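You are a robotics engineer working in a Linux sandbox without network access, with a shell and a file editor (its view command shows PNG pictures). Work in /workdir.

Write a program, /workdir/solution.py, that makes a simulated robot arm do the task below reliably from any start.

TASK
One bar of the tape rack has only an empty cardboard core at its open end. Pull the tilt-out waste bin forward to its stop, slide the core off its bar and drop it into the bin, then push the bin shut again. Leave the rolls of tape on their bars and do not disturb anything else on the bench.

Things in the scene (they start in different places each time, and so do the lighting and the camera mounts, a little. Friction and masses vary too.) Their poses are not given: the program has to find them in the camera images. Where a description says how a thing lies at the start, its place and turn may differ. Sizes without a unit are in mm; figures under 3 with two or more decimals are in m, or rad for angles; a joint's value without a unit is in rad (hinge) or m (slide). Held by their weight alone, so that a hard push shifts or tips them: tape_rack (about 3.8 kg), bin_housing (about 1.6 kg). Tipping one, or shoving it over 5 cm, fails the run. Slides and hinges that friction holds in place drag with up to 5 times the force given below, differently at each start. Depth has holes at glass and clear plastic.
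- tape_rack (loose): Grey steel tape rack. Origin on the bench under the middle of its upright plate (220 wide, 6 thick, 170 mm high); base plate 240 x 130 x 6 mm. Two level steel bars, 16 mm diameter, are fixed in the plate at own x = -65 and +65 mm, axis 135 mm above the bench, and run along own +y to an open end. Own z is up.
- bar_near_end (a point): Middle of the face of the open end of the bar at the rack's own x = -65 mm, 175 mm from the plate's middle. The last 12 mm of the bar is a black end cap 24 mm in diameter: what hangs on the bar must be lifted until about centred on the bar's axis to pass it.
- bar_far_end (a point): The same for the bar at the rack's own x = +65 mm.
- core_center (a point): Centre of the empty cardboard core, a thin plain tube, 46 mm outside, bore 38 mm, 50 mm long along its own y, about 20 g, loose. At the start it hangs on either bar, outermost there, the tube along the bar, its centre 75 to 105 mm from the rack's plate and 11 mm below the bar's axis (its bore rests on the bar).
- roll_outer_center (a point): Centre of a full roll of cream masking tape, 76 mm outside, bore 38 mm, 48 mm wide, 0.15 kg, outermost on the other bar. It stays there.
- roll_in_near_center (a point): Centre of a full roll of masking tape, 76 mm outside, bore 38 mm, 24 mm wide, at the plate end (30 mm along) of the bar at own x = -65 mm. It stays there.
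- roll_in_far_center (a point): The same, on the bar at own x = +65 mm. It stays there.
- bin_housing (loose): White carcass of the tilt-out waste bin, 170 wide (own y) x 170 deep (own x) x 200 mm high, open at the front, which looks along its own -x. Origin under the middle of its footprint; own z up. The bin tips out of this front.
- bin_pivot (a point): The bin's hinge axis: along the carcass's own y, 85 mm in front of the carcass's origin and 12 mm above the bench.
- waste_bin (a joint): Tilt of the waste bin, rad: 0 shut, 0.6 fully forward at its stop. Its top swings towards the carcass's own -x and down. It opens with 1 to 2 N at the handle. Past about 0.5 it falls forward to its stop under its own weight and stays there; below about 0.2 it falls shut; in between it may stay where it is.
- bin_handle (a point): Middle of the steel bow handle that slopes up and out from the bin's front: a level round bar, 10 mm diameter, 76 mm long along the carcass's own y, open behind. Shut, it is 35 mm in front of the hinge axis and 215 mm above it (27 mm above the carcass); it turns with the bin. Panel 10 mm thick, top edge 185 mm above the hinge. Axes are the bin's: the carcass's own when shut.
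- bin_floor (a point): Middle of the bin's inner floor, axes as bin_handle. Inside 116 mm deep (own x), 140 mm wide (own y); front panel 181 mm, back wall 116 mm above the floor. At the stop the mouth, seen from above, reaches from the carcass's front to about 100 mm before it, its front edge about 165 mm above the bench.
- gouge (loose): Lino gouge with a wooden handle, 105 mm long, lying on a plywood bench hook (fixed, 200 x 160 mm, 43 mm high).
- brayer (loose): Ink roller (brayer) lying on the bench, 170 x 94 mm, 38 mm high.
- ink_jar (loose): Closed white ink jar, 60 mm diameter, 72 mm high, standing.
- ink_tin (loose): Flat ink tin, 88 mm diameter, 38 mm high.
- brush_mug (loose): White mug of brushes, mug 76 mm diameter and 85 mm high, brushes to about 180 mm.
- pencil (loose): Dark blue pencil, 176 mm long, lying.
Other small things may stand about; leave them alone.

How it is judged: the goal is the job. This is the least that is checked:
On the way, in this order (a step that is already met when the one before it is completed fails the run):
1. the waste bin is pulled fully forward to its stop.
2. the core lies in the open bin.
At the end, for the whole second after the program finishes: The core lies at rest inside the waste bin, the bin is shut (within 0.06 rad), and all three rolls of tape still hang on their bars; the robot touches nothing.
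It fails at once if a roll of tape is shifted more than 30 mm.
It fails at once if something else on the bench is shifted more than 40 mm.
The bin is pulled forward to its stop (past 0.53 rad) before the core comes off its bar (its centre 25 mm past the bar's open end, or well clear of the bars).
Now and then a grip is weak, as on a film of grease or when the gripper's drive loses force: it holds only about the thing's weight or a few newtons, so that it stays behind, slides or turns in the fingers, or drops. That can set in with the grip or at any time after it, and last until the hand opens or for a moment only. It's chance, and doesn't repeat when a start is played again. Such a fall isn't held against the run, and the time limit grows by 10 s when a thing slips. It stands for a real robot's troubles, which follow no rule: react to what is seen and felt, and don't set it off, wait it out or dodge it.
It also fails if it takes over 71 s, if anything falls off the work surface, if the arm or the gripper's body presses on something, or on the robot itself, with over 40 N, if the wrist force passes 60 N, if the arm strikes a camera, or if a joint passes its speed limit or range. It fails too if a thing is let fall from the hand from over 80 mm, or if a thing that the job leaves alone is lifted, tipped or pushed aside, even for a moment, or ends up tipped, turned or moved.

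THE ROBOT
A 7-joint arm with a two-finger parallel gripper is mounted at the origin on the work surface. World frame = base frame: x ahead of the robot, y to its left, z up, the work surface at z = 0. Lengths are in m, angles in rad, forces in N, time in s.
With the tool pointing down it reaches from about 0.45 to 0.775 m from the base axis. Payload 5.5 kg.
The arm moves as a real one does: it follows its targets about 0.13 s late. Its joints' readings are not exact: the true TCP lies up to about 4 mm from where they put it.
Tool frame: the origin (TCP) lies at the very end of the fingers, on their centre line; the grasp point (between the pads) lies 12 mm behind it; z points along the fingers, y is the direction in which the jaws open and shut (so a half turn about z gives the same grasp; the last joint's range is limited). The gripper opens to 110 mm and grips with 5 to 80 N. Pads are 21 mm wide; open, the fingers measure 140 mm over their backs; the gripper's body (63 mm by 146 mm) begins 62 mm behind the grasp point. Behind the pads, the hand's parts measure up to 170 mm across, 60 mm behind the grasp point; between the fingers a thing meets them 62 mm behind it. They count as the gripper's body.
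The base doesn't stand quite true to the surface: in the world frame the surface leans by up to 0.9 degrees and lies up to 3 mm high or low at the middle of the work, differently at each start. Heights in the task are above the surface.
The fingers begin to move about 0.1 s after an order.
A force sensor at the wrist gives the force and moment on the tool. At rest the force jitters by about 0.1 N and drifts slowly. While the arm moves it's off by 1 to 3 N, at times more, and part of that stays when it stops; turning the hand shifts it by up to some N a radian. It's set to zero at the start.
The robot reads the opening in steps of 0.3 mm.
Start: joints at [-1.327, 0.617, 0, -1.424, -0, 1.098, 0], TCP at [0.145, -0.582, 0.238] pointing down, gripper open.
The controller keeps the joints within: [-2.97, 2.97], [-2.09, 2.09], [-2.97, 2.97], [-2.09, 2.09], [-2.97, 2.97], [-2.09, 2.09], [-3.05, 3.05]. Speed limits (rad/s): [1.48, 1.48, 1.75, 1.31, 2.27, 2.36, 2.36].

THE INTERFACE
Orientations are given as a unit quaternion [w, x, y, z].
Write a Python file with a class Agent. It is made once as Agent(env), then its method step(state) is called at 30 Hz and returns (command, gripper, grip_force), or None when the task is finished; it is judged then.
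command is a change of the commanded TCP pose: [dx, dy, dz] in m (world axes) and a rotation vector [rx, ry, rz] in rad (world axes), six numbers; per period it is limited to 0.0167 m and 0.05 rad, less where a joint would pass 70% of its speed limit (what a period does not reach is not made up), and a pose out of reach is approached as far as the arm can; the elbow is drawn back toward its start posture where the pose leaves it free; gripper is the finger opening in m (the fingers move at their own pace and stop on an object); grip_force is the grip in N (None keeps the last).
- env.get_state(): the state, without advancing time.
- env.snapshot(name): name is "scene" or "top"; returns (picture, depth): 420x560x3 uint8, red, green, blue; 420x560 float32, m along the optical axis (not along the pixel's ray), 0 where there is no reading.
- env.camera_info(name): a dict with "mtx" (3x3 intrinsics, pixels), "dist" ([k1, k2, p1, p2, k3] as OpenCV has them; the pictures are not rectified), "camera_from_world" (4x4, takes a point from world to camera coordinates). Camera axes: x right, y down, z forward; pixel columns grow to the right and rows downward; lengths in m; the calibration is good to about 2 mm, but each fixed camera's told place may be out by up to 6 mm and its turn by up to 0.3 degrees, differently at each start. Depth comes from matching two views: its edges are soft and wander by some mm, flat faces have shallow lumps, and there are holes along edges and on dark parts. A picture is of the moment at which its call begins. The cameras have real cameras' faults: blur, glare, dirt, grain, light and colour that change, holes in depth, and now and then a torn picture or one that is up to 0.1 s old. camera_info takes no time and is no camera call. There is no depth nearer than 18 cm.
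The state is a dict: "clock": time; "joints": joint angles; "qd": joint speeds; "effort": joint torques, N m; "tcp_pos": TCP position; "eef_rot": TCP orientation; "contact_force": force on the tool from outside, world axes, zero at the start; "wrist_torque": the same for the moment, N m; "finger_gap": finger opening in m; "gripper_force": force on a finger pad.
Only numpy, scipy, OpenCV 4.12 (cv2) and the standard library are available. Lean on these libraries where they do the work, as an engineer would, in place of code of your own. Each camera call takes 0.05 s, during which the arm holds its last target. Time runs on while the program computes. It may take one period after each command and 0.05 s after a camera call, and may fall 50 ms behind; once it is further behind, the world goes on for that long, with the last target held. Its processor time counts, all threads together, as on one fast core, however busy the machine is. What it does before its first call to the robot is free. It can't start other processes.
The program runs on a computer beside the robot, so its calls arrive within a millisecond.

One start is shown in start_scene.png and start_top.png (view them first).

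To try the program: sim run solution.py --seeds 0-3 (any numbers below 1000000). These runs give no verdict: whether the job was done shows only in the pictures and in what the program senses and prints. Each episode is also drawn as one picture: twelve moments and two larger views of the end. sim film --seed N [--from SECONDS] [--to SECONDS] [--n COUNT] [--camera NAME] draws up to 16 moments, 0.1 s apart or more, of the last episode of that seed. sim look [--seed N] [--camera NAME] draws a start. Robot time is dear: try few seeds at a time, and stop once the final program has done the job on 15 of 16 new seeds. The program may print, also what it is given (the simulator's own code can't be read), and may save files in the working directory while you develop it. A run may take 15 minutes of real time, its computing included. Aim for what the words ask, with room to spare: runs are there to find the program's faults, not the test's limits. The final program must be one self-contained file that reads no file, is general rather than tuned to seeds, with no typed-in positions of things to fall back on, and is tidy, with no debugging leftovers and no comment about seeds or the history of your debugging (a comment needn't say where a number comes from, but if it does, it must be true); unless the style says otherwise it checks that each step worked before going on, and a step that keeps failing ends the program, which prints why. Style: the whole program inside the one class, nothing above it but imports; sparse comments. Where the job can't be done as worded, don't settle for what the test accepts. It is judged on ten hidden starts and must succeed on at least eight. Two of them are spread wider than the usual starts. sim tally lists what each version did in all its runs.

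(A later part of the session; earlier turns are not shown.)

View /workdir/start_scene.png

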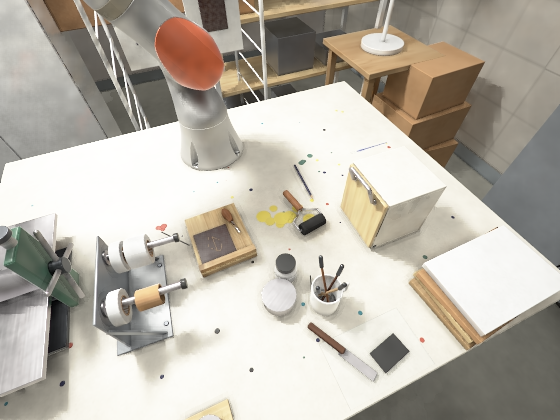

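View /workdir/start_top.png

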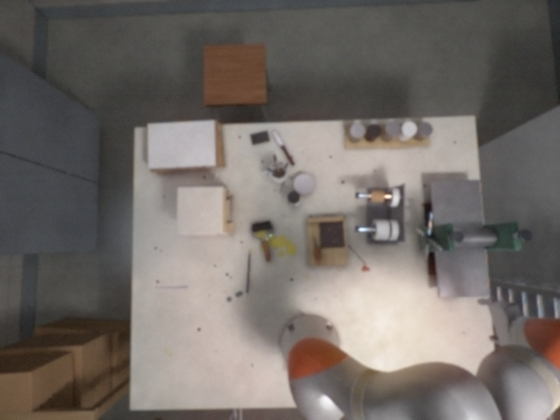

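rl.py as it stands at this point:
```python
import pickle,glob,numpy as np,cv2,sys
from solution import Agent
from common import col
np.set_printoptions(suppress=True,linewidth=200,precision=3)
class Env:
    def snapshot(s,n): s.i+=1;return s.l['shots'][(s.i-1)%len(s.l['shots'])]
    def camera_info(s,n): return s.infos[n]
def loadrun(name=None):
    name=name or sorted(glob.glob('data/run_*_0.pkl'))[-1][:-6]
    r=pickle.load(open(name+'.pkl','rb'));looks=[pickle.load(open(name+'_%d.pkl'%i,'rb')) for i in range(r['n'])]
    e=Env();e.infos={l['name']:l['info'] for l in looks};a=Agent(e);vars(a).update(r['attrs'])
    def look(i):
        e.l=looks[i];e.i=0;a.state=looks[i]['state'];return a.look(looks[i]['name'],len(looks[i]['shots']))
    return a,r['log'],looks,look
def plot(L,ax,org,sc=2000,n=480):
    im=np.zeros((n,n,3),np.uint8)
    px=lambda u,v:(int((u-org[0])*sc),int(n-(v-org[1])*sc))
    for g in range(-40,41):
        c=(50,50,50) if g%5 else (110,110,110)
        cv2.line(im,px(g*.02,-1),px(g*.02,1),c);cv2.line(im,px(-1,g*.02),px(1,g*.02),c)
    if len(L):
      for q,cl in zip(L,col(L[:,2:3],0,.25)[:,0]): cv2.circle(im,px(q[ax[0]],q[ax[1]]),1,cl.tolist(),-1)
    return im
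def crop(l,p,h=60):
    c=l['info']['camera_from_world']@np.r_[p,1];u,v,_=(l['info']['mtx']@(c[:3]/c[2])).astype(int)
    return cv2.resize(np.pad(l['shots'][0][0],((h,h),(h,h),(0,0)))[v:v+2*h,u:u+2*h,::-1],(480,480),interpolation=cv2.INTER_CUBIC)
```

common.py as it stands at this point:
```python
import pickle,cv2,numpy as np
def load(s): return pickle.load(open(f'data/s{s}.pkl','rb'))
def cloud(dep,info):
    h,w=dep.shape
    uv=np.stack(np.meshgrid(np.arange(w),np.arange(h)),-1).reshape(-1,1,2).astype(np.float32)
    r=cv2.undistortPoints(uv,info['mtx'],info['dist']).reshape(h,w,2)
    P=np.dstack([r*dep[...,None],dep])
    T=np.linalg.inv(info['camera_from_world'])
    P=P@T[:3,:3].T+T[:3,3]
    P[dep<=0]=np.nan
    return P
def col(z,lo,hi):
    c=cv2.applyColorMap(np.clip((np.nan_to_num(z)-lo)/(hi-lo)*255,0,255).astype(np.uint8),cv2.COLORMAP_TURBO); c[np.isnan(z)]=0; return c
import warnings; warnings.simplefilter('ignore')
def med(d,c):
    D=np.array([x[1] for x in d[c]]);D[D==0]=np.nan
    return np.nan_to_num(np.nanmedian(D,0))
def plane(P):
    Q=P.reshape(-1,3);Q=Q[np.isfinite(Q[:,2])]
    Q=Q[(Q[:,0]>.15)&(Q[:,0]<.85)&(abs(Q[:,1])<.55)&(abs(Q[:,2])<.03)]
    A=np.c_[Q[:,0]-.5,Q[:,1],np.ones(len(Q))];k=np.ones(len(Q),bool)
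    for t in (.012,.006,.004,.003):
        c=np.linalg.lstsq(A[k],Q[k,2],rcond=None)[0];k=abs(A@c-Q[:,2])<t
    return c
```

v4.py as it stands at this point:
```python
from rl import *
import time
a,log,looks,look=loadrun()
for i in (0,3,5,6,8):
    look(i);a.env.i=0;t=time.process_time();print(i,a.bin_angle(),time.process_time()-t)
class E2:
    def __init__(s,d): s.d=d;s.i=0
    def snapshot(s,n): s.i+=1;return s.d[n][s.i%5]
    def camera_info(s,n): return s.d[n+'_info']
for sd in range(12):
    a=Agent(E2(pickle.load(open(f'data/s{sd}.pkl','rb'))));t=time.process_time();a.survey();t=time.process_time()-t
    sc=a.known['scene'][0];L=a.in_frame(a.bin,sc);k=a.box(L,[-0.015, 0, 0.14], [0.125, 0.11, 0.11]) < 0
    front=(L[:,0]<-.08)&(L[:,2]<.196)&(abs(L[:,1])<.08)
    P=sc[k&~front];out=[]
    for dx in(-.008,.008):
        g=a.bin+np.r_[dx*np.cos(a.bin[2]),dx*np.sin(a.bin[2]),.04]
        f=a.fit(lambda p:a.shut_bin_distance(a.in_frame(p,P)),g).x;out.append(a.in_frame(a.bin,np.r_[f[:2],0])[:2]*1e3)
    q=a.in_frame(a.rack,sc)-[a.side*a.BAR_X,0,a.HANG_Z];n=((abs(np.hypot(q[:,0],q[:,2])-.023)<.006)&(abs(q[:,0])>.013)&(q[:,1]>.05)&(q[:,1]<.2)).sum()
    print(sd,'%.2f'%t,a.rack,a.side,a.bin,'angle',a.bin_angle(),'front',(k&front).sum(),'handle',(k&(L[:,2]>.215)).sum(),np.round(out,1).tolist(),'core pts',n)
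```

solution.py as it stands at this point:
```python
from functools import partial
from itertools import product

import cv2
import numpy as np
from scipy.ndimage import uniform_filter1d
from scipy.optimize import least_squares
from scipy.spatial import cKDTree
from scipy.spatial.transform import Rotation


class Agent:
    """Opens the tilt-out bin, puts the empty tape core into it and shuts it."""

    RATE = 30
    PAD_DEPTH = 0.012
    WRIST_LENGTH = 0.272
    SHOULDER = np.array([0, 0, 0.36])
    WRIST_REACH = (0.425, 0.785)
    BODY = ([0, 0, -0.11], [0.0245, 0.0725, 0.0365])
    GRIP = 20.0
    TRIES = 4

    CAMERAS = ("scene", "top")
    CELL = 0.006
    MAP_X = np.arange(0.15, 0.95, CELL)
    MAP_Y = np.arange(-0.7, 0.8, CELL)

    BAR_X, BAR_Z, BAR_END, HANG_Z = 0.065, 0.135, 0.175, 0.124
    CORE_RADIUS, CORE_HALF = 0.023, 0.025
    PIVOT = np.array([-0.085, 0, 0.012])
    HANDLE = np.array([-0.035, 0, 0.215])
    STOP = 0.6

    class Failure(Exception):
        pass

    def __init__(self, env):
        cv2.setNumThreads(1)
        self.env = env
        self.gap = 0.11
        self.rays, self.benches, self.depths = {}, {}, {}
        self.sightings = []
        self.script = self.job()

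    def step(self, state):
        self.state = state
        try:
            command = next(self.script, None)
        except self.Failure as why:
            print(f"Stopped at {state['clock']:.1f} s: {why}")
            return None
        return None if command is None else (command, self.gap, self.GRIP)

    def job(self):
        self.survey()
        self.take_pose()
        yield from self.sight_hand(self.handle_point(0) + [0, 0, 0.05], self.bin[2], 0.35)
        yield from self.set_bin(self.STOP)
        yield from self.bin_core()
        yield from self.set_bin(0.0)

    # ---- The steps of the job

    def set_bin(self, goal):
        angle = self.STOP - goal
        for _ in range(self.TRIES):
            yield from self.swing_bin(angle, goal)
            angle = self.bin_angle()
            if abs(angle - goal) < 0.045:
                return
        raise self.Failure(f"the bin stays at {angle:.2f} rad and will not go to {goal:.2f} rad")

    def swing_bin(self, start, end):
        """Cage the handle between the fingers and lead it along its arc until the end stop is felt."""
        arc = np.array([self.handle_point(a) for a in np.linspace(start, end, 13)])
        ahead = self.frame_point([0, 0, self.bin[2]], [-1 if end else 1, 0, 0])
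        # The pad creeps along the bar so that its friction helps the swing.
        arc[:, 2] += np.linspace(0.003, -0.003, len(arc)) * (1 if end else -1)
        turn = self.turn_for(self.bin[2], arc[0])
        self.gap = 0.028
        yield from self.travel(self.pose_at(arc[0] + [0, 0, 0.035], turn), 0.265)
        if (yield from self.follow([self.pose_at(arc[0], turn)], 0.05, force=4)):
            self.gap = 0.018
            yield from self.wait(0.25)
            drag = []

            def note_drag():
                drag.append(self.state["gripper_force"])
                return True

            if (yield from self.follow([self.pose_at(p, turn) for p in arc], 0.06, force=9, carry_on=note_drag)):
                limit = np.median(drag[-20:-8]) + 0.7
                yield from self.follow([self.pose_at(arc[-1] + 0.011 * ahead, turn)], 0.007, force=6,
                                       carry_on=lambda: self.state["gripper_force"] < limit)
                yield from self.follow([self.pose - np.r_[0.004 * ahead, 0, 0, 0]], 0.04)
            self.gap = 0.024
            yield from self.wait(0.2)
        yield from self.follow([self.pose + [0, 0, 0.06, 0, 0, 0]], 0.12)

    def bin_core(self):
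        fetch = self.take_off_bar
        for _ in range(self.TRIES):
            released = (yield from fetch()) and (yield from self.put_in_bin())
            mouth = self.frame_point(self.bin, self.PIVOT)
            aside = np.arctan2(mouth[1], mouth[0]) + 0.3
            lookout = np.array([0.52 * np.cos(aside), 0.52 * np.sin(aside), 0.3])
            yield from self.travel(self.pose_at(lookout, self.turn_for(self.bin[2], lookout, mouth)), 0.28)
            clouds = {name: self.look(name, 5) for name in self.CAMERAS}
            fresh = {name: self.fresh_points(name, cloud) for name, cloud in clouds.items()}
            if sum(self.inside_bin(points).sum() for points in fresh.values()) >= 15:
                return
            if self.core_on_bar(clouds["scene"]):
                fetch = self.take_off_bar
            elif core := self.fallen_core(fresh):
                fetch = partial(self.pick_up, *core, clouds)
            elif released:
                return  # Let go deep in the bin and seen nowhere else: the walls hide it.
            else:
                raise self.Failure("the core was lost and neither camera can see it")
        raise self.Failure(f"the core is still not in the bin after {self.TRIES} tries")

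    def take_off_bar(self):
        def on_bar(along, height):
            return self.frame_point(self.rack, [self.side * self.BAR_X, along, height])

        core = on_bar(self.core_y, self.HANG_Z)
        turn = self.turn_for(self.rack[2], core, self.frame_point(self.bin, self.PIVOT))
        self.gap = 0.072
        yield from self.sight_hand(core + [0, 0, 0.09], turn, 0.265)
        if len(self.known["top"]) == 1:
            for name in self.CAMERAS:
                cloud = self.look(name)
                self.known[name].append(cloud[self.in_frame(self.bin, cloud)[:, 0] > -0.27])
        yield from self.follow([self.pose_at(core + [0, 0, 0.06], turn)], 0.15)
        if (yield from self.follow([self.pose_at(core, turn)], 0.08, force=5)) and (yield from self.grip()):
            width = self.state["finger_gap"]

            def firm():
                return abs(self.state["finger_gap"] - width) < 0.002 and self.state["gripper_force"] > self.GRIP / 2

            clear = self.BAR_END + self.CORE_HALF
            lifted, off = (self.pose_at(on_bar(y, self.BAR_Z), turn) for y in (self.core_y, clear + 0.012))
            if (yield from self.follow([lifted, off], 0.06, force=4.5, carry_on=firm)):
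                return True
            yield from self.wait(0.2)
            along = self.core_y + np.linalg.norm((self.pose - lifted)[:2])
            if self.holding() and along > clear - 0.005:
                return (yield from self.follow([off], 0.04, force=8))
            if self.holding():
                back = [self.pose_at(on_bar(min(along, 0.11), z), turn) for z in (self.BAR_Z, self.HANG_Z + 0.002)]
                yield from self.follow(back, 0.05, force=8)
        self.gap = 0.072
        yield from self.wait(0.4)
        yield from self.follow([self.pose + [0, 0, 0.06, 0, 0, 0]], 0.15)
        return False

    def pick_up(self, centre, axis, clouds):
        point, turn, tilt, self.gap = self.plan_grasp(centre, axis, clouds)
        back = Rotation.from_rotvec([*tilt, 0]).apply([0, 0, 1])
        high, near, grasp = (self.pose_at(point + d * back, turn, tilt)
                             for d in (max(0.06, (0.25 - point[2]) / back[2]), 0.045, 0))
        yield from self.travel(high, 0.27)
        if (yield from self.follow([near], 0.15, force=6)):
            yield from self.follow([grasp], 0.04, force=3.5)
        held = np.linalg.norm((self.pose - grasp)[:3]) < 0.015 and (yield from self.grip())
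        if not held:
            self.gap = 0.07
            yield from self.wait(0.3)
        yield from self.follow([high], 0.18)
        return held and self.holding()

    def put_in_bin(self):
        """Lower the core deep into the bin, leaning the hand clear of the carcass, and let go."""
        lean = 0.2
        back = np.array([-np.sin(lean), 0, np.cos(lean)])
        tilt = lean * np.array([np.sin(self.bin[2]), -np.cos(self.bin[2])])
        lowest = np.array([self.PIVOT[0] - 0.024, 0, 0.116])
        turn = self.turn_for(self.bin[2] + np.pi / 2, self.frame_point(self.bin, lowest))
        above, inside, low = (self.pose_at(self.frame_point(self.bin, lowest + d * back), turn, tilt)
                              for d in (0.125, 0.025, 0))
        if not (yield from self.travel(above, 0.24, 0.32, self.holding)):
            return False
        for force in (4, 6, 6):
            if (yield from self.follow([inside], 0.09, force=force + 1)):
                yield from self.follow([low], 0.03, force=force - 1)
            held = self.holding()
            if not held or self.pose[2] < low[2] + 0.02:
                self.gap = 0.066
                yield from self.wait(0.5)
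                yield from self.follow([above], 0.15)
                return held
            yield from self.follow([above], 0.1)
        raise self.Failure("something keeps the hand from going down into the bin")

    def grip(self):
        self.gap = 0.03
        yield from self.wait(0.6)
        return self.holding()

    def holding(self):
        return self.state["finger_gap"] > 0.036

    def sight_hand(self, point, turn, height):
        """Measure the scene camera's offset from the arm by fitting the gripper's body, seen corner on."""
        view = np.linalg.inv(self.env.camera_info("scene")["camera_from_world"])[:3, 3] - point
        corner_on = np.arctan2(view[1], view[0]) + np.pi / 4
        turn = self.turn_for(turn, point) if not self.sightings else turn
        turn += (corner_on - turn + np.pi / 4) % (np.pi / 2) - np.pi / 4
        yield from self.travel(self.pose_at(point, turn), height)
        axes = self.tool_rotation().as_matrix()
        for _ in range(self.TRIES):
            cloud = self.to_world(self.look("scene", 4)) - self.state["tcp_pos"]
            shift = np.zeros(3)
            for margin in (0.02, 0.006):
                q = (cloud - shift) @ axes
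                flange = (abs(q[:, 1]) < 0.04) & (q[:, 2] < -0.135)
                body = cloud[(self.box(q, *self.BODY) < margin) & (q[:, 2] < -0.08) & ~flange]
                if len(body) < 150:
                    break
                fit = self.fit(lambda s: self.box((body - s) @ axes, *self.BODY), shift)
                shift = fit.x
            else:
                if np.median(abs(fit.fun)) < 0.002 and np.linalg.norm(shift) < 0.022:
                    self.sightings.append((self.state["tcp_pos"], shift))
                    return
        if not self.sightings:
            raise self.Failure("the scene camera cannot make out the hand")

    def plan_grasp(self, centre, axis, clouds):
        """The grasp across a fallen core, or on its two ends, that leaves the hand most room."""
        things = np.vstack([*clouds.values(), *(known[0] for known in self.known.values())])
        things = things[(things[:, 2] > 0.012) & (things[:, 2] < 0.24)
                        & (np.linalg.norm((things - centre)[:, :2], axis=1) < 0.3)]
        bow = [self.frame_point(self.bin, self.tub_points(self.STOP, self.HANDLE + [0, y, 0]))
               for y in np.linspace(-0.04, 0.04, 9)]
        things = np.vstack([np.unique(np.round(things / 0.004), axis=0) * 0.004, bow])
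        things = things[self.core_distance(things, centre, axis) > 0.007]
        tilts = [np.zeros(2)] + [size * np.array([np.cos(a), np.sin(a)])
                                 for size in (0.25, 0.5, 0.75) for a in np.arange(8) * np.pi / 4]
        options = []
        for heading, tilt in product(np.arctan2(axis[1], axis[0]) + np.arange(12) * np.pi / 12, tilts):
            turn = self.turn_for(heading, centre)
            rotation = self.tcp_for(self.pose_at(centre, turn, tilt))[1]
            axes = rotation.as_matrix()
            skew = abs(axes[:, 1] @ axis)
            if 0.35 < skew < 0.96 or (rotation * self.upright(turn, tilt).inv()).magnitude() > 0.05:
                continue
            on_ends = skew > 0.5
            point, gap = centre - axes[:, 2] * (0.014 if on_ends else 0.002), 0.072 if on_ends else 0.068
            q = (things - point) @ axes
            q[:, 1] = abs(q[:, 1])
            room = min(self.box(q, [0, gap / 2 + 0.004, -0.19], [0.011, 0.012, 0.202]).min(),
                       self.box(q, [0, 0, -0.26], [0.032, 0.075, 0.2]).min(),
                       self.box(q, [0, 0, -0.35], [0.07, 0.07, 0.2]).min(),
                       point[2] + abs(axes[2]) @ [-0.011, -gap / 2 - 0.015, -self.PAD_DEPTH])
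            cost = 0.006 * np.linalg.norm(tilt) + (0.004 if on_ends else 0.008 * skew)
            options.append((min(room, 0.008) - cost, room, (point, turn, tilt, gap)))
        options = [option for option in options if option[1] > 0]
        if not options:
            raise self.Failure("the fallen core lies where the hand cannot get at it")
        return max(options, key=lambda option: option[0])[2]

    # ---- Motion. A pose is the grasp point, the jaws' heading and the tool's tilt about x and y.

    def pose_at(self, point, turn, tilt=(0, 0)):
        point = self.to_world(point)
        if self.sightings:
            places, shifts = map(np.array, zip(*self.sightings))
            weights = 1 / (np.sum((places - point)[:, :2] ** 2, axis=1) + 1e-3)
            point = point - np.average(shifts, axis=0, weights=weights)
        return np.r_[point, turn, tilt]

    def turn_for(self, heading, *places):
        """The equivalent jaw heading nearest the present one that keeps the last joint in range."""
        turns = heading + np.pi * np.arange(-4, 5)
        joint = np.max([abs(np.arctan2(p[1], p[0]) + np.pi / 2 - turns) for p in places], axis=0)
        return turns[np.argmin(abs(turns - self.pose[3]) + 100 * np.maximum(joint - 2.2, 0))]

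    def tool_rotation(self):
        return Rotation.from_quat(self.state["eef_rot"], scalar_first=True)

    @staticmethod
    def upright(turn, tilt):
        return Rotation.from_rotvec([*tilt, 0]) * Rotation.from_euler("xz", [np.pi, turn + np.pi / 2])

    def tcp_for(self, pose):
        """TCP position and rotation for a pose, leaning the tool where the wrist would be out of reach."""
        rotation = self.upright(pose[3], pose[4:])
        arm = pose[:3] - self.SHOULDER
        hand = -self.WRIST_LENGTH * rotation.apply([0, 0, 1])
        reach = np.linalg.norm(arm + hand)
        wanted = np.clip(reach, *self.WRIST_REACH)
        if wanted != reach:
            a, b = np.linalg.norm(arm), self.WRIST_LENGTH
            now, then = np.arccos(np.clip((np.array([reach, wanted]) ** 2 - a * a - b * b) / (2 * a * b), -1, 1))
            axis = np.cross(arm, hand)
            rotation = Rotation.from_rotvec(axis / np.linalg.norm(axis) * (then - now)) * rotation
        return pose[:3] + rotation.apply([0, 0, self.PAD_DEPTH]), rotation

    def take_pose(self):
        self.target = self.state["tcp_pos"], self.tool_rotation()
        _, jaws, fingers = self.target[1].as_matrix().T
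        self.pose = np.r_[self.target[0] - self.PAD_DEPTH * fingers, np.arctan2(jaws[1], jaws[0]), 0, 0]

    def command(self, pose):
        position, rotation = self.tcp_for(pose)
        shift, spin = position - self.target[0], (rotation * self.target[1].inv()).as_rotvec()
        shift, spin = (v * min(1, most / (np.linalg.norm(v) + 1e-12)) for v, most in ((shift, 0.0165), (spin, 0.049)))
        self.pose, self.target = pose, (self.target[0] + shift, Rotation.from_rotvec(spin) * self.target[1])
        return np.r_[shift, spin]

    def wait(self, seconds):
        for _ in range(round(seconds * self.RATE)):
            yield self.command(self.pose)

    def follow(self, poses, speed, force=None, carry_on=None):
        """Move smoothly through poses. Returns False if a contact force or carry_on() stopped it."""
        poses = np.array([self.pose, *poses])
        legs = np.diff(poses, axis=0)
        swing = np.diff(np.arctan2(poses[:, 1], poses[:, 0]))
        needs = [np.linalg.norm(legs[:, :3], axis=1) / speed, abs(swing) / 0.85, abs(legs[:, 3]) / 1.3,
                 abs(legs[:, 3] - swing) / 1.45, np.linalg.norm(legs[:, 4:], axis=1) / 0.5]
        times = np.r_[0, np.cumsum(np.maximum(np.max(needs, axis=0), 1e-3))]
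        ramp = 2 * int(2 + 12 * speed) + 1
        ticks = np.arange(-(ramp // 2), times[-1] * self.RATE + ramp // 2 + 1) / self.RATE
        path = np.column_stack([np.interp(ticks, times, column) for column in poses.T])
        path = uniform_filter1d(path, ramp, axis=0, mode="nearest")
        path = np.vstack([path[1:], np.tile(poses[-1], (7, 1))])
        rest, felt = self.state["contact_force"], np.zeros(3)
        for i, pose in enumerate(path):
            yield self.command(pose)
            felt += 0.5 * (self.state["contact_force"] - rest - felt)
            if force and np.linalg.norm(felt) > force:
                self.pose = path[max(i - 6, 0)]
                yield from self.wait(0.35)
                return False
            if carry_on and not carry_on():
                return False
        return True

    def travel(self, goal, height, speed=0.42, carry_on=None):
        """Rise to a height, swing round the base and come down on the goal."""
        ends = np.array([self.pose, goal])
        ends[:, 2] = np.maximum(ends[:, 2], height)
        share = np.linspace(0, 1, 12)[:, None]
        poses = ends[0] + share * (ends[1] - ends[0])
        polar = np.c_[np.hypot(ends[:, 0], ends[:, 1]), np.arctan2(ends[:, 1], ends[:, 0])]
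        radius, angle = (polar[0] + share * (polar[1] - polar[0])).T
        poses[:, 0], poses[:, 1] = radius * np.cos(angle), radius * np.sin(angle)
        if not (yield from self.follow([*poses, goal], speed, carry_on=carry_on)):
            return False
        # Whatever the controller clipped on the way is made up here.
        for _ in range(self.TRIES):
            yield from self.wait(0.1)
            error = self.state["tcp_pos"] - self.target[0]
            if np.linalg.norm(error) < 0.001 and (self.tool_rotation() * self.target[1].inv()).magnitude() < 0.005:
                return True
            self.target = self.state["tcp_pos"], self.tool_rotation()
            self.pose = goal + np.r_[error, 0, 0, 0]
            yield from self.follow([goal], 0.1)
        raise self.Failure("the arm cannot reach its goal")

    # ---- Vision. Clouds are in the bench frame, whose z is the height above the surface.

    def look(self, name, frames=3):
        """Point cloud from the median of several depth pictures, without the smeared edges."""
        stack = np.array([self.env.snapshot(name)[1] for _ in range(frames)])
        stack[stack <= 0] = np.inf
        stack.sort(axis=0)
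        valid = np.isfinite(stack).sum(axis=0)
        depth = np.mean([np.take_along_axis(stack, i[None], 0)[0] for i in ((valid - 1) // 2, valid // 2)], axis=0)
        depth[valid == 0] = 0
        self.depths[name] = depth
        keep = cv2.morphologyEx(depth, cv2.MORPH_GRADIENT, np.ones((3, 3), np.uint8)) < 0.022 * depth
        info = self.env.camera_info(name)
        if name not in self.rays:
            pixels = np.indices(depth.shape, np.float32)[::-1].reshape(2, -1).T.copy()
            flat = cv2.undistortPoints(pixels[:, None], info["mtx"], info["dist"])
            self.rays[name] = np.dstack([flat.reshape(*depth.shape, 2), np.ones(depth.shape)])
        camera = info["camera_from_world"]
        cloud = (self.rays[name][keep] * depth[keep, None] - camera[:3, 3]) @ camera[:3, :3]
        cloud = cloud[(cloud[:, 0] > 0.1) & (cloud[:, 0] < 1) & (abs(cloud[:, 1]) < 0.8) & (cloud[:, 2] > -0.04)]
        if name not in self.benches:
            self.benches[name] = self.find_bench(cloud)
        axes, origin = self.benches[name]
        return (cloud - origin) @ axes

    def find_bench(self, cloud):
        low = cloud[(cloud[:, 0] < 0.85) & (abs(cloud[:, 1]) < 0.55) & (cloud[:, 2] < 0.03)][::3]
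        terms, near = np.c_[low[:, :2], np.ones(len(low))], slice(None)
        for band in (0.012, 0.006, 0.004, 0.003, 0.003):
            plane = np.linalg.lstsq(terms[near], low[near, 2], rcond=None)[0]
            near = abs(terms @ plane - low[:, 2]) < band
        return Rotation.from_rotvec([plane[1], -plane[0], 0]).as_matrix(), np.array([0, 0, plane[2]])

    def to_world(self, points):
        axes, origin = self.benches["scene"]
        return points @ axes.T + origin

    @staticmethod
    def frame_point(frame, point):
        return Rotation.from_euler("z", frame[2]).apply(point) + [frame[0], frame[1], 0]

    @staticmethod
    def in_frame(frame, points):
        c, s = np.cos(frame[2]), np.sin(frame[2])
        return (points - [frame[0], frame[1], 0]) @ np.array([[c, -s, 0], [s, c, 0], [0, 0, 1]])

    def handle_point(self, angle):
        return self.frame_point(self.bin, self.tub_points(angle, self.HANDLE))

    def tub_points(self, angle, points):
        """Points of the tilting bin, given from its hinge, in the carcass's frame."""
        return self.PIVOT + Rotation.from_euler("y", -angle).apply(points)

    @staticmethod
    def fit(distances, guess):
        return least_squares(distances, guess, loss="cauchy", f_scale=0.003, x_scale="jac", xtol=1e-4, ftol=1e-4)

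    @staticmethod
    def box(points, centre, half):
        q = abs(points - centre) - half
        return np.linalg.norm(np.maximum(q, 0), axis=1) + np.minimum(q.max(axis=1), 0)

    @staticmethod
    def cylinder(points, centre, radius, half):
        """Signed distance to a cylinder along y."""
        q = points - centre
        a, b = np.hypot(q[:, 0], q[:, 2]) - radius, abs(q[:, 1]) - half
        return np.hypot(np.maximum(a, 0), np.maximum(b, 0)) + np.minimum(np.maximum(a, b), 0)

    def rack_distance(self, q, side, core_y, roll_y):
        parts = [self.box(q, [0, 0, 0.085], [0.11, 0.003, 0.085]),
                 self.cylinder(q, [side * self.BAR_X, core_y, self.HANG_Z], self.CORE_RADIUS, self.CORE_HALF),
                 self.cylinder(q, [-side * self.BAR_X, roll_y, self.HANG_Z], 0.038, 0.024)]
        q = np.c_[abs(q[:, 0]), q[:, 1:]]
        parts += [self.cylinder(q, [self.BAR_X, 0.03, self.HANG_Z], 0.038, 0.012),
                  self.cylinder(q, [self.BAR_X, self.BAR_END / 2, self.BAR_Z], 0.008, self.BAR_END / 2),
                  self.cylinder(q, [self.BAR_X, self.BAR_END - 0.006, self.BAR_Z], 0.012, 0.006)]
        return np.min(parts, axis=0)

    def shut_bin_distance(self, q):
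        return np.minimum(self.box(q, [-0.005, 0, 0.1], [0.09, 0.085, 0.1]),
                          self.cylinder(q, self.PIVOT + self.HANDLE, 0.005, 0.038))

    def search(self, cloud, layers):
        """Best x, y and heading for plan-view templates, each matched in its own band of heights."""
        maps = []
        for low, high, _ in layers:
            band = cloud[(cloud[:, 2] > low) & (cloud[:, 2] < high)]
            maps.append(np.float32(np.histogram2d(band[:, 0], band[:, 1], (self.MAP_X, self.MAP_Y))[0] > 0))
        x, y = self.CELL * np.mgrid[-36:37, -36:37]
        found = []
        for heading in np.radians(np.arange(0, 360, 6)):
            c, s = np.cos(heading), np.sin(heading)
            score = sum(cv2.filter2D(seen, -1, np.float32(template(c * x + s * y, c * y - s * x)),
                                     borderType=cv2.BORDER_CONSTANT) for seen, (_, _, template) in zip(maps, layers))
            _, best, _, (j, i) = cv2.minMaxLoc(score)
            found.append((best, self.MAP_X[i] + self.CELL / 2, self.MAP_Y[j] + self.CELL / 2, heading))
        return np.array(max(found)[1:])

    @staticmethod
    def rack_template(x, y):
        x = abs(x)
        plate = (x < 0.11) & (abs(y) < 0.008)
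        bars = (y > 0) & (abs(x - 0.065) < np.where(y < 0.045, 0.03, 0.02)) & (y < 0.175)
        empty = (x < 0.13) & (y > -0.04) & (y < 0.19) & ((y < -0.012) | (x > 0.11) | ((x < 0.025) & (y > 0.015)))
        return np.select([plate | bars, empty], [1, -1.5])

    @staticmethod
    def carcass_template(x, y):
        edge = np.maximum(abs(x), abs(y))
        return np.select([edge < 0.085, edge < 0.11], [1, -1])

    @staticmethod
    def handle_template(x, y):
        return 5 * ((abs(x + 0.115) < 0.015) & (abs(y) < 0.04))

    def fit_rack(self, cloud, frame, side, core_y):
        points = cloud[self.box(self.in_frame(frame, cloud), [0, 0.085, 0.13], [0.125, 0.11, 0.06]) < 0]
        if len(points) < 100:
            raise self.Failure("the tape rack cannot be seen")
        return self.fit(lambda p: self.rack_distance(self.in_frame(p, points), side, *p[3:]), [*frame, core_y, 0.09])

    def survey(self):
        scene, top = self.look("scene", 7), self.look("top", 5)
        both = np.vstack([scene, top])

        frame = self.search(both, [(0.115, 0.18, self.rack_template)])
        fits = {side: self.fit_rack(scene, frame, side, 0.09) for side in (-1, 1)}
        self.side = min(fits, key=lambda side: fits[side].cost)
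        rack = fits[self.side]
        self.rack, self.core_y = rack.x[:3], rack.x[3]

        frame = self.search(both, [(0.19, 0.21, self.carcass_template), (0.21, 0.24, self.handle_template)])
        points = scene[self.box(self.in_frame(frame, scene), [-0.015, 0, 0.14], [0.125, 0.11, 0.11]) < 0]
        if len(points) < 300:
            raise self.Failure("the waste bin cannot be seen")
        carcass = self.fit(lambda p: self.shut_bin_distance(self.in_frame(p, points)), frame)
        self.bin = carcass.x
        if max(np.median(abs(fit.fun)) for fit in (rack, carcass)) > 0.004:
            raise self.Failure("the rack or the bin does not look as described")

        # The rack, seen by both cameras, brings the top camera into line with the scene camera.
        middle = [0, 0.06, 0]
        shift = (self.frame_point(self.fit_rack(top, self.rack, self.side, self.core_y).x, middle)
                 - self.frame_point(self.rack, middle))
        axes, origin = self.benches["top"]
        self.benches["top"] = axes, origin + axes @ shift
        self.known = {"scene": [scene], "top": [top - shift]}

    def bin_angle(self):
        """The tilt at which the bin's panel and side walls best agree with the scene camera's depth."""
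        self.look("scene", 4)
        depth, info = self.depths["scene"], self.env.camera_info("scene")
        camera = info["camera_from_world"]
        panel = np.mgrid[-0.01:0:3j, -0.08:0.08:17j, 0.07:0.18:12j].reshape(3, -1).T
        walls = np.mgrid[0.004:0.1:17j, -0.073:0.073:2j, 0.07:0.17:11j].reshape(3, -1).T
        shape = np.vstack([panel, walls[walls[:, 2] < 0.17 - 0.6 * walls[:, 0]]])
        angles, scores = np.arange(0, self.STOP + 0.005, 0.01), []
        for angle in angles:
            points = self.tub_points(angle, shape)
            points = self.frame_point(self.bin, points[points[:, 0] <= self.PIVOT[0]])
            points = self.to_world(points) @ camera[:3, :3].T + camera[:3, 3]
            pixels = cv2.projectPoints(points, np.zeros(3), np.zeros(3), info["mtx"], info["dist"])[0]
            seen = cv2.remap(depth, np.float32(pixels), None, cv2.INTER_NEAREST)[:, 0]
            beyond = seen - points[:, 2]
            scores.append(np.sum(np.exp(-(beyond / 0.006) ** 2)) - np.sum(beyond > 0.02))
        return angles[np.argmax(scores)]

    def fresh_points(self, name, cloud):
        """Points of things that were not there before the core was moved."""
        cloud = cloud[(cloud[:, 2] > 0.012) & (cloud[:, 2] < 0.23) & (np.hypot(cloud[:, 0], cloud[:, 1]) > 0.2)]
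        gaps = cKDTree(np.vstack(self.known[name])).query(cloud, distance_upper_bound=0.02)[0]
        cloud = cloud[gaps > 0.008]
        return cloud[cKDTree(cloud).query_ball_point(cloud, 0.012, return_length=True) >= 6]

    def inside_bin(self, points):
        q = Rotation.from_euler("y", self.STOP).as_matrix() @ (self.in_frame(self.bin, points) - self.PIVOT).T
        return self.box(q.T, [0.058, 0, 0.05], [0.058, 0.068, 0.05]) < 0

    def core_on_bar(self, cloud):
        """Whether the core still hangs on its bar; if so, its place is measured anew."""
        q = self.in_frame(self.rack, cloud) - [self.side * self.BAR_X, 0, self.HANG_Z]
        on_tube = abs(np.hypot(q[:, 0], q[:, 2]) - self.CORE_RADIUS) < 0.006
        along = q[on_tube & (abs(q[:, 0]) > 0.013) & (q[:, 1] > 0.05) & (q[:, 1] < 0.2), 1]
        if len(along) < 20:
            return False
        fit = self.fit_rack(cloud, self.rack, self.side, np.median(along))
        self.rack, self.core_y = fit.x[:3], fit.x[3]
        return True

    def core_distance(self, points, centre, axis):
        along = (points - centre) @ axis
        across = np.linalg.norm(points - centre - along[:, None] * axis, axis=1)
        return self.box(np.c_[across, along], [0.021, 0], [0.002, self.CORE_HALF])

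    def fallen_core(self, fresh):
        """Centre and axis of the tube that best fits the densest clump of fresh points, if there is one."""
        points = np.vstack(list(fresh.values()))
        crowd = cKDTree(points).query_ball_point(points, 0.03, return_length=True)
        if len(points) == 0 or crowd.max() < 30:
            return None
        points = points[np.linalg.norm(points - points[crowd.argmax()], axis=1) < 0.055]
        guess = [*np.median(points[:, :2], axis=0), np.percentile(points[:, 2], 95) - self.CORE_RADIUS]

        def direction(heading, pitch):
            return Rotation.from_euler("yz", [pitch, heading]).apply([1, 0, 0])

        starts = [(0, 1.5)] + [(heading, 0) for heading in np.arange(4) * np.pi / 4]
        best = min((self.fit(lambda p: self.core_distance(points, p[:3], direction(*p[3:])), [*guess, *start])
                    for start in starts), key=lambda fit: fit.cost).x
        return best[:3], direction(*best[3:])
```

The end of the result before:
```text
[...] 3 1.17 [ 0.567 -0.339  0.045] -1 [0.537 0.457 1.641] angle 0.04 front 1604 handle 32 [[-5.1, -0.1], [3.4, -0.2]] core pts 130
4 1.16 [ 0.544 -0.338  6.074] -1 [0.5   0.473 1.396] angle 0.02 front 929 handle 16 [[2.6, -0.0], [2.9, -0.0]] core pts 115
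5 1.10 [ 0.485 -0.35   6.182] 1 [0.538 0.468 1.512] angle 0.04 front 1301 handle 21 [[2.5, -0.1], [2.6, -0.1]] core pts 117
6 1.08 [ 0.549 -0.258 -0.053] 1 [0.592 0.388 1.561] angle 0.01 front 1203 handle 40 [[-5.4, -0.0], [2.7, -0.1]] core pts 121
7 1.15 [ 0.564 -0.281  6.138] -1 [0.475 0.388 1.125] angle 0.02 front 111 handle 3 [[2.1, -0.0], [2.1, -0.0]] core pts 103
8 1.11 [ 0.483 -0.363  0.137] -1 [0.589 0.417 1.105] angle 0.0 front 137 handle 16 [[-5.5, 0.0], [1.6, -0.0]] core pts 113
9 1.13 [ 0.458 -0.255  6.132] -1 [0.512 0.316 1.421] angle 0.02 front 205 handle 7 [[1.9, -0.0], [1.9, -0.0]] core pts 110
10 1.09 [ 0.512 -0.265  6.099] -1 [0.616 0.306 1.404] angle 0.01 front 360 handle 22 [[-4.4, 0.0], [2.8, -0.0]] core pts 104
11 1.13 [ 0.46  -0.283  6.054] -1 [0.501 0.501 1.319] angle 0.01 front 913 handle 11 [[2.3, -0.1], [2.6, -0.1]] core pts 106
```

```bash
cd /workdir; cat > v5.py <<'E'
from rl import *
import common as C
class E2:
    def __init__(s,d): s.d=d;s.i=0
    def snapshot(s,n): s.i+=1;return s.d[n][s.i%5]
    def camera_info(s,n): return s.d[n+'_info']
ims=[]
for sd in range(12):
    d=pickle.load(open(f'data/s{sd}.pkl','rb'));a=Agent(E2(d));a.survey()
    if sd==2:a.bin=np.array([.4584,.3784,np.radians(73.4)])
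    o=''
    for c in a.CAMERAS:
        P=C.cloud(a.depths[c],d[c+'_info']).reshape(-1,3);P=P[np.isfinite(P[:,0])];ax,og=a.benches[c];L=a.in_frame(a.bin,(P-og)@ax)
        L=L[(abs(L[:,:2]).max(1)<.16)&(L[:,2]<.25)]
        for z in(.21,.218):
            H=L[L[:,2]>z];k=(H[:,0]<-.09)&(abs(H[:,1])<.05)
            o+=' | %s>%.3f n%3d other%3d x %.1f y %.1f'%(c[0],z,k.sum(),(~k).sum(),np.median(H[k,0])*1e3,np.mean(H[k,1])*1e3)
        if c=='scene' and sd in(1,2,7,8,9,0):ims.append(np.hstack([crop(dict(info=d[c+'_info'],shots=d[c]),a.frame_point(a.bin,[-.05,0,.15])),plot(L[abs(L[:,1])<.07],(0,2),(-.14,0))]))
    print(sd,o)
cv2.imwrite('a.png',np.vstack([np.hstack(ims[i:i+2]) for i in(0,2,4)]))
E
python3 v5.py
```

View /workdir/a.png

```text
0  | s>0.210 n107 other  4 x -118.8 y 0.7 | s>0.218 n 79 other  1 x -120.5 y 1.4 | t>0.210 n 14 other  0 x -117.4 y 4.1 | t>0.218 n  0 other  0 x nan y nan
1  | s>0.210 n154 other  6 x -117.6 y -2.9 | s>0.218 n113 other  0 x -119.2 y -2.2 | t>0.210 n  9 other  0 x -111.9 y -12.3 | t>0.218 n  0 other  0 x nan y nan
2  | s>0.210 n 77 other  2 x -118.4 y -8.9 | s>0.218 n 46 other  0 x -119.3 y -7.1 | t>0.210 n  1 other  0 x -120.5 y -3.1 | t>0.218 n  0 other  0 x nan y nan
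3  | s>0.210 n161 other  5 x -118.3 y -5.3 | s>0.218 n108 other  0 x -119.7 y -5.3 | t>0.210 n 33 other  0 x -112.9 y 2.1 | t>0.218 n  4 other  0 x -116.3 y 11.6
4  | s>0.210 n120 other  3 x -118.1 y -5.5 | s>0.218 n 85 other  0 x -119.3 y -3.9 | t>0.210 n 38 other  0 x -111.6 y 3.0 | t>0.218 n  1 other  0 x -114.9 y -31.1
5  | s>0.210 n130 other  2 x -117.4 y -0.6 | s>0.218 n 91 other  0 x -119.1 y 0.0 | t>0.210 n 26 other  0 x -116.3 y -0.0 | t>0.218 n  1 other  0 x -117.6 y 4.8
6  | s>0.210 n171 other  2 x -118.8 y -1.4 | s>0.218 n131 other  0 x -119.7 y -0.5 | t>0.210 n  5 other  0 x -116.8 y -28.2 | t>0.218 n  0 other  0 x nan y nan
7  | s>0.210 n 56 other  0 x -120.3 y -10.5 | s>0.218 n 34 other  0 x -120.7 y -11.6 | t>0.210 n  2 other  0 x -122.7 y 3.5 | t>0.218 n  0 other  0 x nan y nan
8  | s>0.210 n 83 other  0 x -120.3 y -7.7 | s>0.218 n 60 other  0 x -121.2 y -6.4 | t>0.210 n  8 other  0 x -122.1 y 1.1 | t>0.218 n  0 other  0 x nan y nan
9  | s>0.210 n103 other  0 x -119.0 y -6.3 | s>0.218 n 73 other  0 x -119.8 y -6.3 | t>0.210 n  0 other  0 x nan y nan | t>0.218 n  0 other  0 x nan y nan
10  | s>0.210 n138 other  1 x -119.4 y -4.8 | s>0.218 n101 other  0 x -119.9 y -4.2 | t>0.210 n  0 other  0 x nan y nan | t>0.218 n  0 other  0 x nan y nan
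11  | s>0.210 n 99 other  1 x -118.5 y -3.2 | s>0.218 n 58 other  0 x -119.6 y -2.6 | t>0.210 n 29 other  0 x -106.2 y -1.9 | t>0.218 n  2 other  0 x -111.4 y 35.9
```

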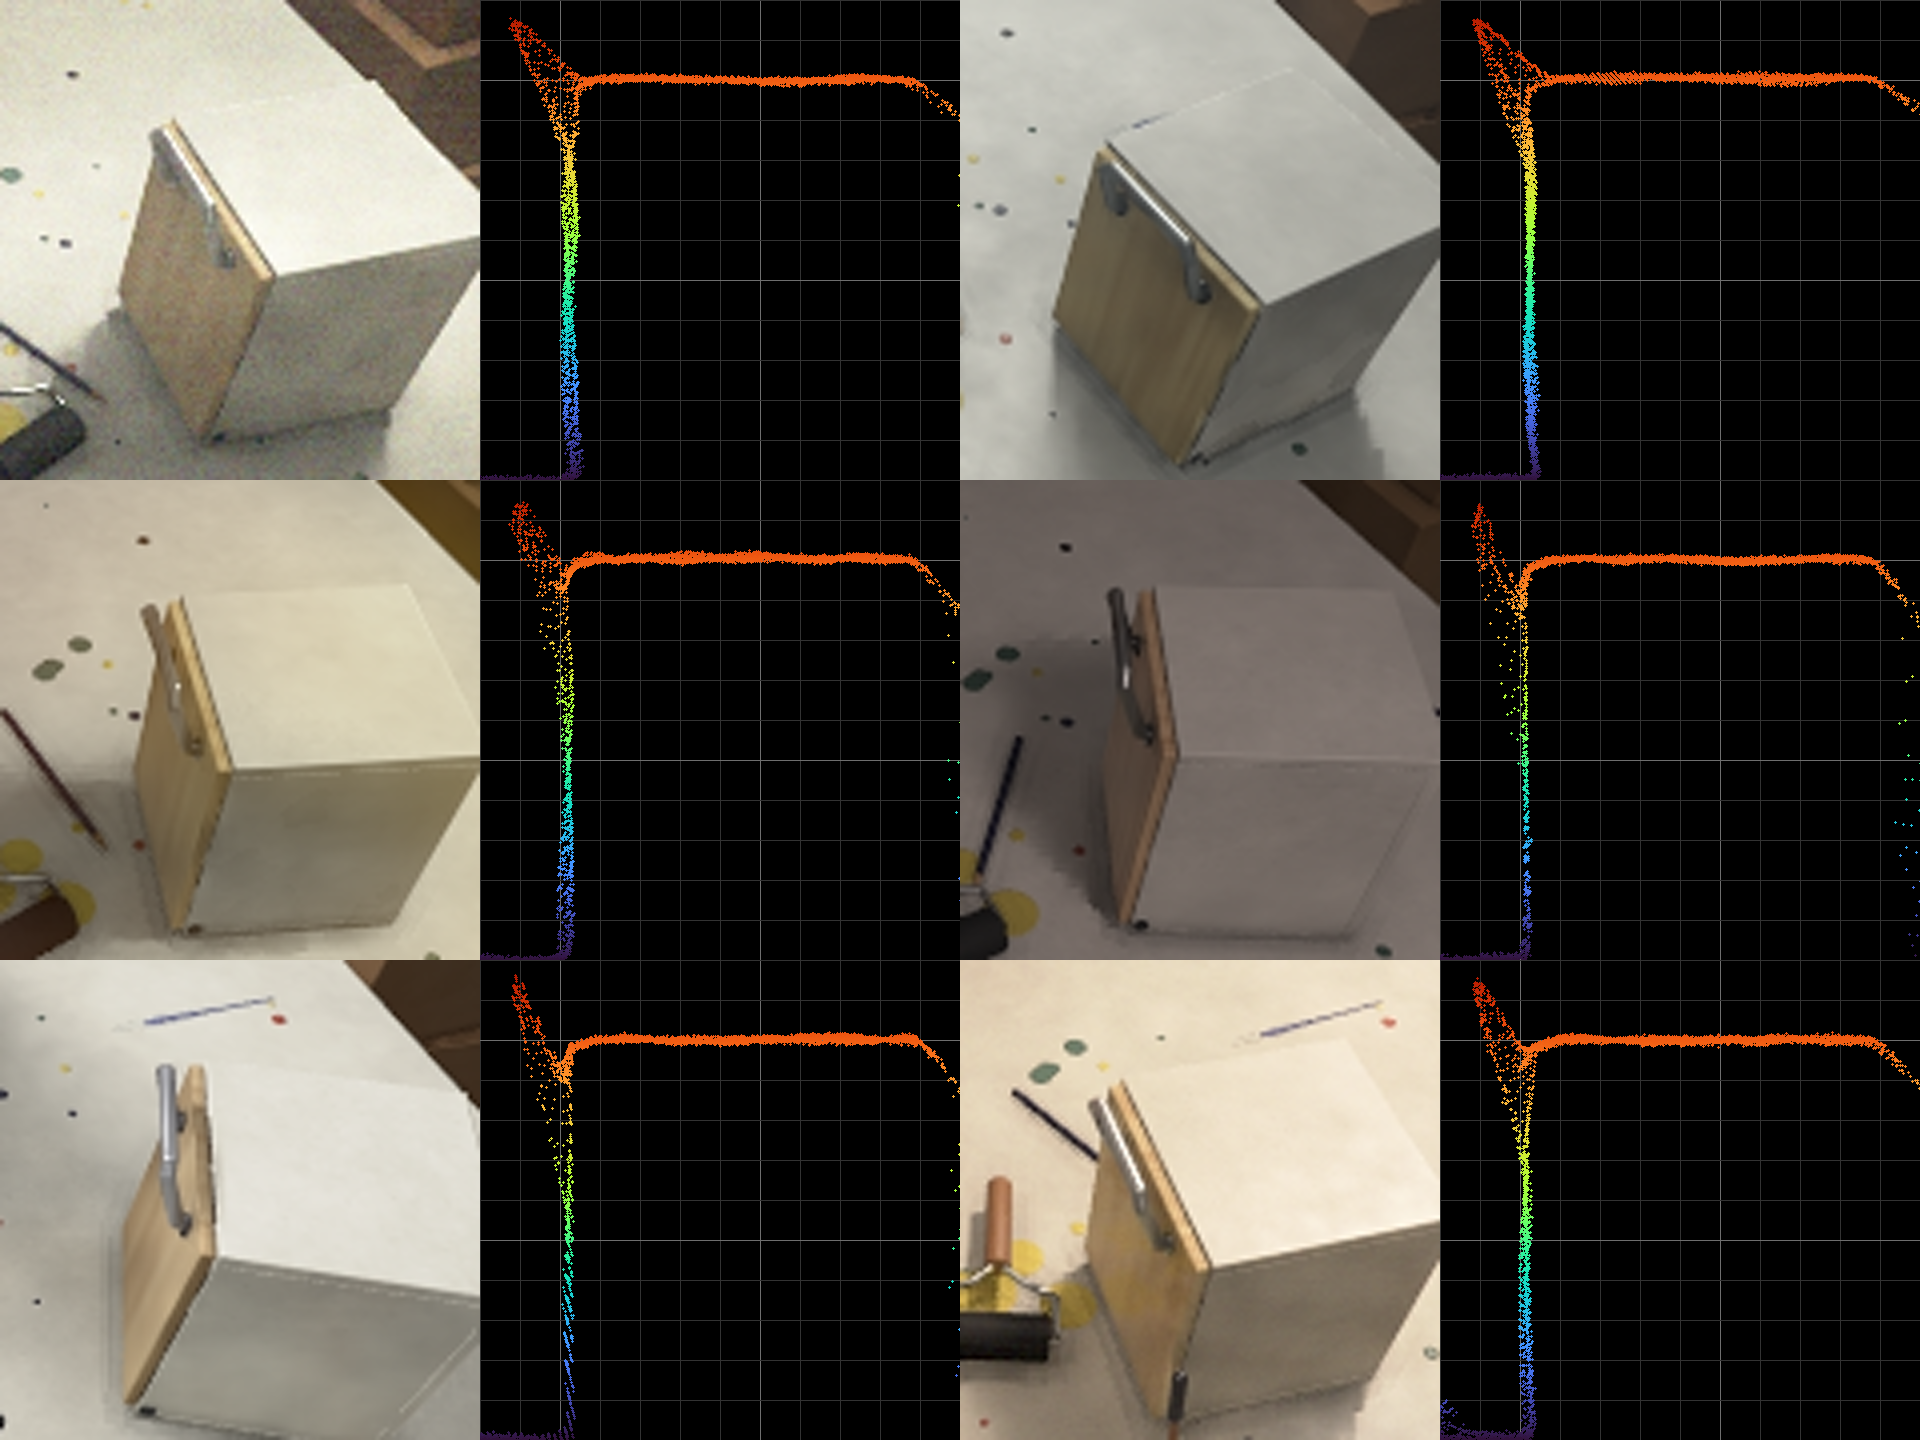

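```bash
cd /workdir; python3 - <<'E'
s=open('solution.py').read()
a=s.index("    def look("); b=s.index("    def find_bench")
s=s[:a]+'''    def look(self, name, frames=3):
        """Take the median of several depth pictures and return its cloud."""
        stack = np.array([self.env.snapshot(name)[1] for _ in range(frames)])
        stack[~(stack > 0)] = np.inf
        stack.sort(axis=0)
        valid = np.isfinite(stack).sum(axis=0)
        depth = np.mean([np.take_along_axis(stack, i[None], 0)[0] for i in ((valid - 1) // 2, valid // 2)], axis=0)
        self.depths[name] = np.where(valid > 0, depth, 0)
        return self.cloud(name)

    def cloud(self, name, edges=False):
        """The last look as points. Depth smears at edges, so they are left out unless thin things are wanted."""
        depth, info = self.depths[name], self.env.camera_info(name)
        step = cv2.morphologyEx(depth, cv2.MORPH_GRADIENT, np.ones((3, 3), np.uint8))
        keep = depth > 0 if edges else step < 0.022 * depth
        if name not in self.rays:
            pixels = np.indices(depth.shape, np.float32)[::-1].reshape(2, -1).T.copy()
            flat = cv2.undistortPoints(pixels[:, None], info["mtx"], info["dist"])
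            self.rays[name] = np.dstack([flat.reshape(*depth.shape, 2), np.ones(depth.shape)])
        camera = info["camera_from_world"]
        cloud = (self.rays[name][keep] * depth[keep, None] - camera[:3, 3]) @ camera[:3, :3]
        cloud = cloud[(cloud[:, 0] > 0.1) & (cloud[:, 0] < 1) & (abs(cloud[:, 1]) < 0.8) & (cloud[:, 2] > -0.04)]
        if name not in self.benches:
            self.benches[name] = self.find_bench(cloud)
        axes, origin = self.benches[name]
        return (cloud - origin) @ axes

'''+s[b:]
a=s.index("    def shut_bin_distance"); b=s.index("    def fit_rack")
s=s[:a]+'''    def search(self, cloud, low, high, template, span):
        """Best x, y and heading for a plan-view template of the points in a band of heights."""
        band = cloud[(cloud[:, 2] > low) & (cloud[:, 2] < high)]
        seen = np.float32(np.histogram2d(band[:, 0], band[:, 1], (self.MAP_X, self.MAP_Y))[0] > 0)
        x, y = self.CELL * np.mgrid[-36:37, -36:37]
        found = []
        for heading in np.radians(np.arange(0, span, 5)):
            c, s = np.cos(heading), np.sin(heading)
            kernel = np.float32(template(c * x + s * y, c * y - s * x))
            _, best, _, (j, i) = cv2.minMaxLoc(cv2.filter2D(seen, -1, kernel, borderType=cv2.BORDER_CONSTANT))
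            found.append((best, self.MAP_X[i] + self.CELL / 2, self.MAP_Y[j] + self.CELL / 2, heading))
        return np.array(max(found)[1:])

    @staticmethod
    def rack_template(x, y):
        x = abs(x)
        plate = (x < 0.11) & (abs(y) < 0.008)
        bars = (y > 0) & (abs(x - 0.065) < np.where(y < 0.045, 0.03, 0.02)) & (y < 0.175)
        empty = (x < 0.13) & (y > -0.04) & (y < 0.19) & ((y < -0.012) | (x > 0.11) | ((x < 0.025) & (y > 0.015)))
        return np.select([plate | bars, empty], [1, -1.5])

    @staticmethod
    def carcass_template(x, y):
        edge = np.maximum(abs(x), abs(y))
        return np.select([edge < 0.085, edge < 0.11], [1, -1])

'''+s[b:]
s=s.replace("self.search(both, [(0.115, 0.18, self.rack_template)])","self.search(both, 0.115, 0.18, self.rack_template, 360)")
a=s.index("        frame = self.search(both, [(0.19"); b=s.index("        self.bin = carcass.x")
s=s[:a]+'''        frame = self.search(both, 0.19, 0.21, self.carcass_template, 90)
        carcass = self.fit_carcass(scene, frame)
'''+s[b:]
s=s.replace('''    def survey(self):''','''    def fit_carcass(self, cloud, frame):
        """The square top leaves four headings; the handle, which stands above it, marks the front."""
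        thin, middle = self.cloud("scene", edges=True), self.PIVOT + self.HANDLE
        frames = frame + np.arange(4)[:, None] * [0, 0, np.pi / 2]
        frame, handle = max(((f, thin[self.box(self.in_frame(f, thin), middle, [0.025, 0.05, 0.011]) < 0])
                             for f in frames), key=lambda pair: len(pair[1]))
        points = cloud[self.box(self.in_frame(frame, cloud), [0, 0, 0.12], [0.115, 0.11, 0.09]) < 0]
        if len(points) < 300 or len(handle) < 5:
            raise self.Failure("the waste bin or its handle cannot be seen")
        return self.fit(lambda p: np.r_[self.box(self.in_frame(p, points), [-0.005, 0, 0.1], [0.09, 0.085, 0.1]),
                                        self.in_frame(p, handle)[:, 0] - middle[0]], frame)

    def survey(self):''')
s=s.replace('''        panel = np.mgrid[-0.01:0:3j,''','''        panel = np.mgrid[-0.01:-0.01:1j,''')
open('solution.py','w').write(s)
E
cat > v4.py <<'E'
from rl import *
import time
def hangle(a):
    q=a.in_frame(a.bin,a.cloud('scene',True))-a.PIVOT
    r=np.hypot(q[:,0],q[:,2]);an=np.arctan2(-q[:,0],q[:,2])-np.arctan2(35,215)
    k=(abs(q[:,1])<.04)&(r>.207)&(r<.226)&(an>-.05)&(an<.7);an=an[k]
    n=(abs(an[:,None]-an)<.025).sum(1);m=an[n.argmax()]
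    return round(np.median(an[abs(an-m)<.03]),3),n.max(),len(an)
a,log,looks,look=loadrun()
for i in (0,3,5,6,8):
    look(i);a.env.i=0;print(i,a.bin_angle(),hangle(a))
class E2:
    def __init__(s,d): s.d=d;s.i=0
    def snapshot(s,n): s.i+=1;return s.d[n][s.i%5]
    def camera_info(s,n): return s.d[n+'_info']
for sd in range(12):
    a=Agent(E2(pickle.load(open(f'data/s{sd}.pkl','rb'))));t=time.process_time();a.survey();t=time.process_time()-t
    sc=a.known['scene'][0];L=a.in_frame(a.bin,sc)
    front=(L[:,0]<-.08)&(L[:,2]<.196)&(abs(L[:,1])<.08);out=[]
    for dx in(-.008,.008):
        g=a.bin+np.r_[dx*np.cos(a.bin[2]),dx*np.sin(a.bin[2]),.04]
        f=a.fit_carcass(sc[~front],g).x;out.append(a.in_frame(a.bin,np.r_[f[:2],0])[:2]*1e3)
    print(sd,'%.2f'%t,a.rack,a.side,a.bin,'angle',a.bin_angle(),hangle(a),np.round(out,1).tolist())
E
python3 v4.py
```

```text
0 0.0 (np.float64(0.005), np.int64(66), 71)
3 0.53 (np.float64(0.574), np.int64(21), 37)
5 0.53 (np.float64(0.572), np.int64(26), 26)
6 0.53 (np.float64(0.569), np.int64(17), 17)
8 0.0 (np.float64(0.016), np.int64(67), 73)
0 1.13 [ 0.472 -0.248  6.047] 1 [0.464 0.433 1.471] angle 0.0 (np.float64(0.003), np.int64(65), 74) [[1.1, 0.0], [1.2, -0.0]]
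1 1.19 [ 0.59  -0.227  0.217] -1 [0.501 0.423 1.676] angle 0.0 (np.float64(-0.002), np.int64(87), 94) [[1.5, 0.1], [1.6, 0.1]]
2 1.23 [ 0.416 -0.362  6.085] 1 [0.458 0.379 1.281] angle 0.01 (np.float64(-0.002), np.int64(44), 44) [[1.6, -0.0], [1.6, -0.0]]
3 1.31 [ 0.567 -0.339  0.045] -1 [0.537 0.457 1.64 ] angle 0.0 (np.float64(0.002), np.int64(86), 97) [[1.8, -0.2], [1.8, -0.2]]
4 1.24 [ 0.544 -0.338  6.074] -1 [0.501 0.473 1.396] angle 0.0 (np.float64(-0.001), np.int64(72), 75) [[1.6, -0.0], [1.7, -0.0]]
5 1.22 [ 0.484 -0.346  6.153] 1 [0.538 0.468 1.512] angle 0.0 (np.float64(-0.003), np.int64(75), 81) [[1.7, -0.1], [1.7, -0.1]]
6 1.17 [ 0.549 -0.258 -0.053] 1 [0.592 0.388 1.561] angle 0.0 (np.float64(-0.0), np.int64(110), 119) [[1.4, -0.1], [1.4, -0.1]]
7 1.27 [ 0.564 -0.281  6.139] -1 [0.474 0.388 1.125] angle 0.02 (np.float64(0.004), np.int64(37), 37) [[1.6, -0.0], [1.6, -0.0]]
8 1.24 [ 0.483 -0.361  0.152] -1 [0.589 0.416 1.105] angle 0.0 (np.float64(0.008), np.int64(58), 58) [[1.0, -0.0], [1.2, -0.0]]
9 1.13 [ 0.458 -0.255  6.132] -1 [0.512 0.316 1.421] angle 0.02 (np.float64(0.003), np.int64(66), 66) [[1.0, -0.0], [1.0, -0.0]]
10 1.17 [ 0.512 -0.265  6.099] -1 [0.616 0.306 1.404] angle 0.0 (np.float64(0.0), np.int64(91), 92) [[1.3, -0.0], [1.4, -0.0]]
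11 1.14 [ 0.46  -0.283  6.052] -1 [0.501 0.501 1.319] angle 0.0 (np.float64(0.003), np.int64(58), 62) [[1.3, -0.1], [1.5, -0.1]]
```

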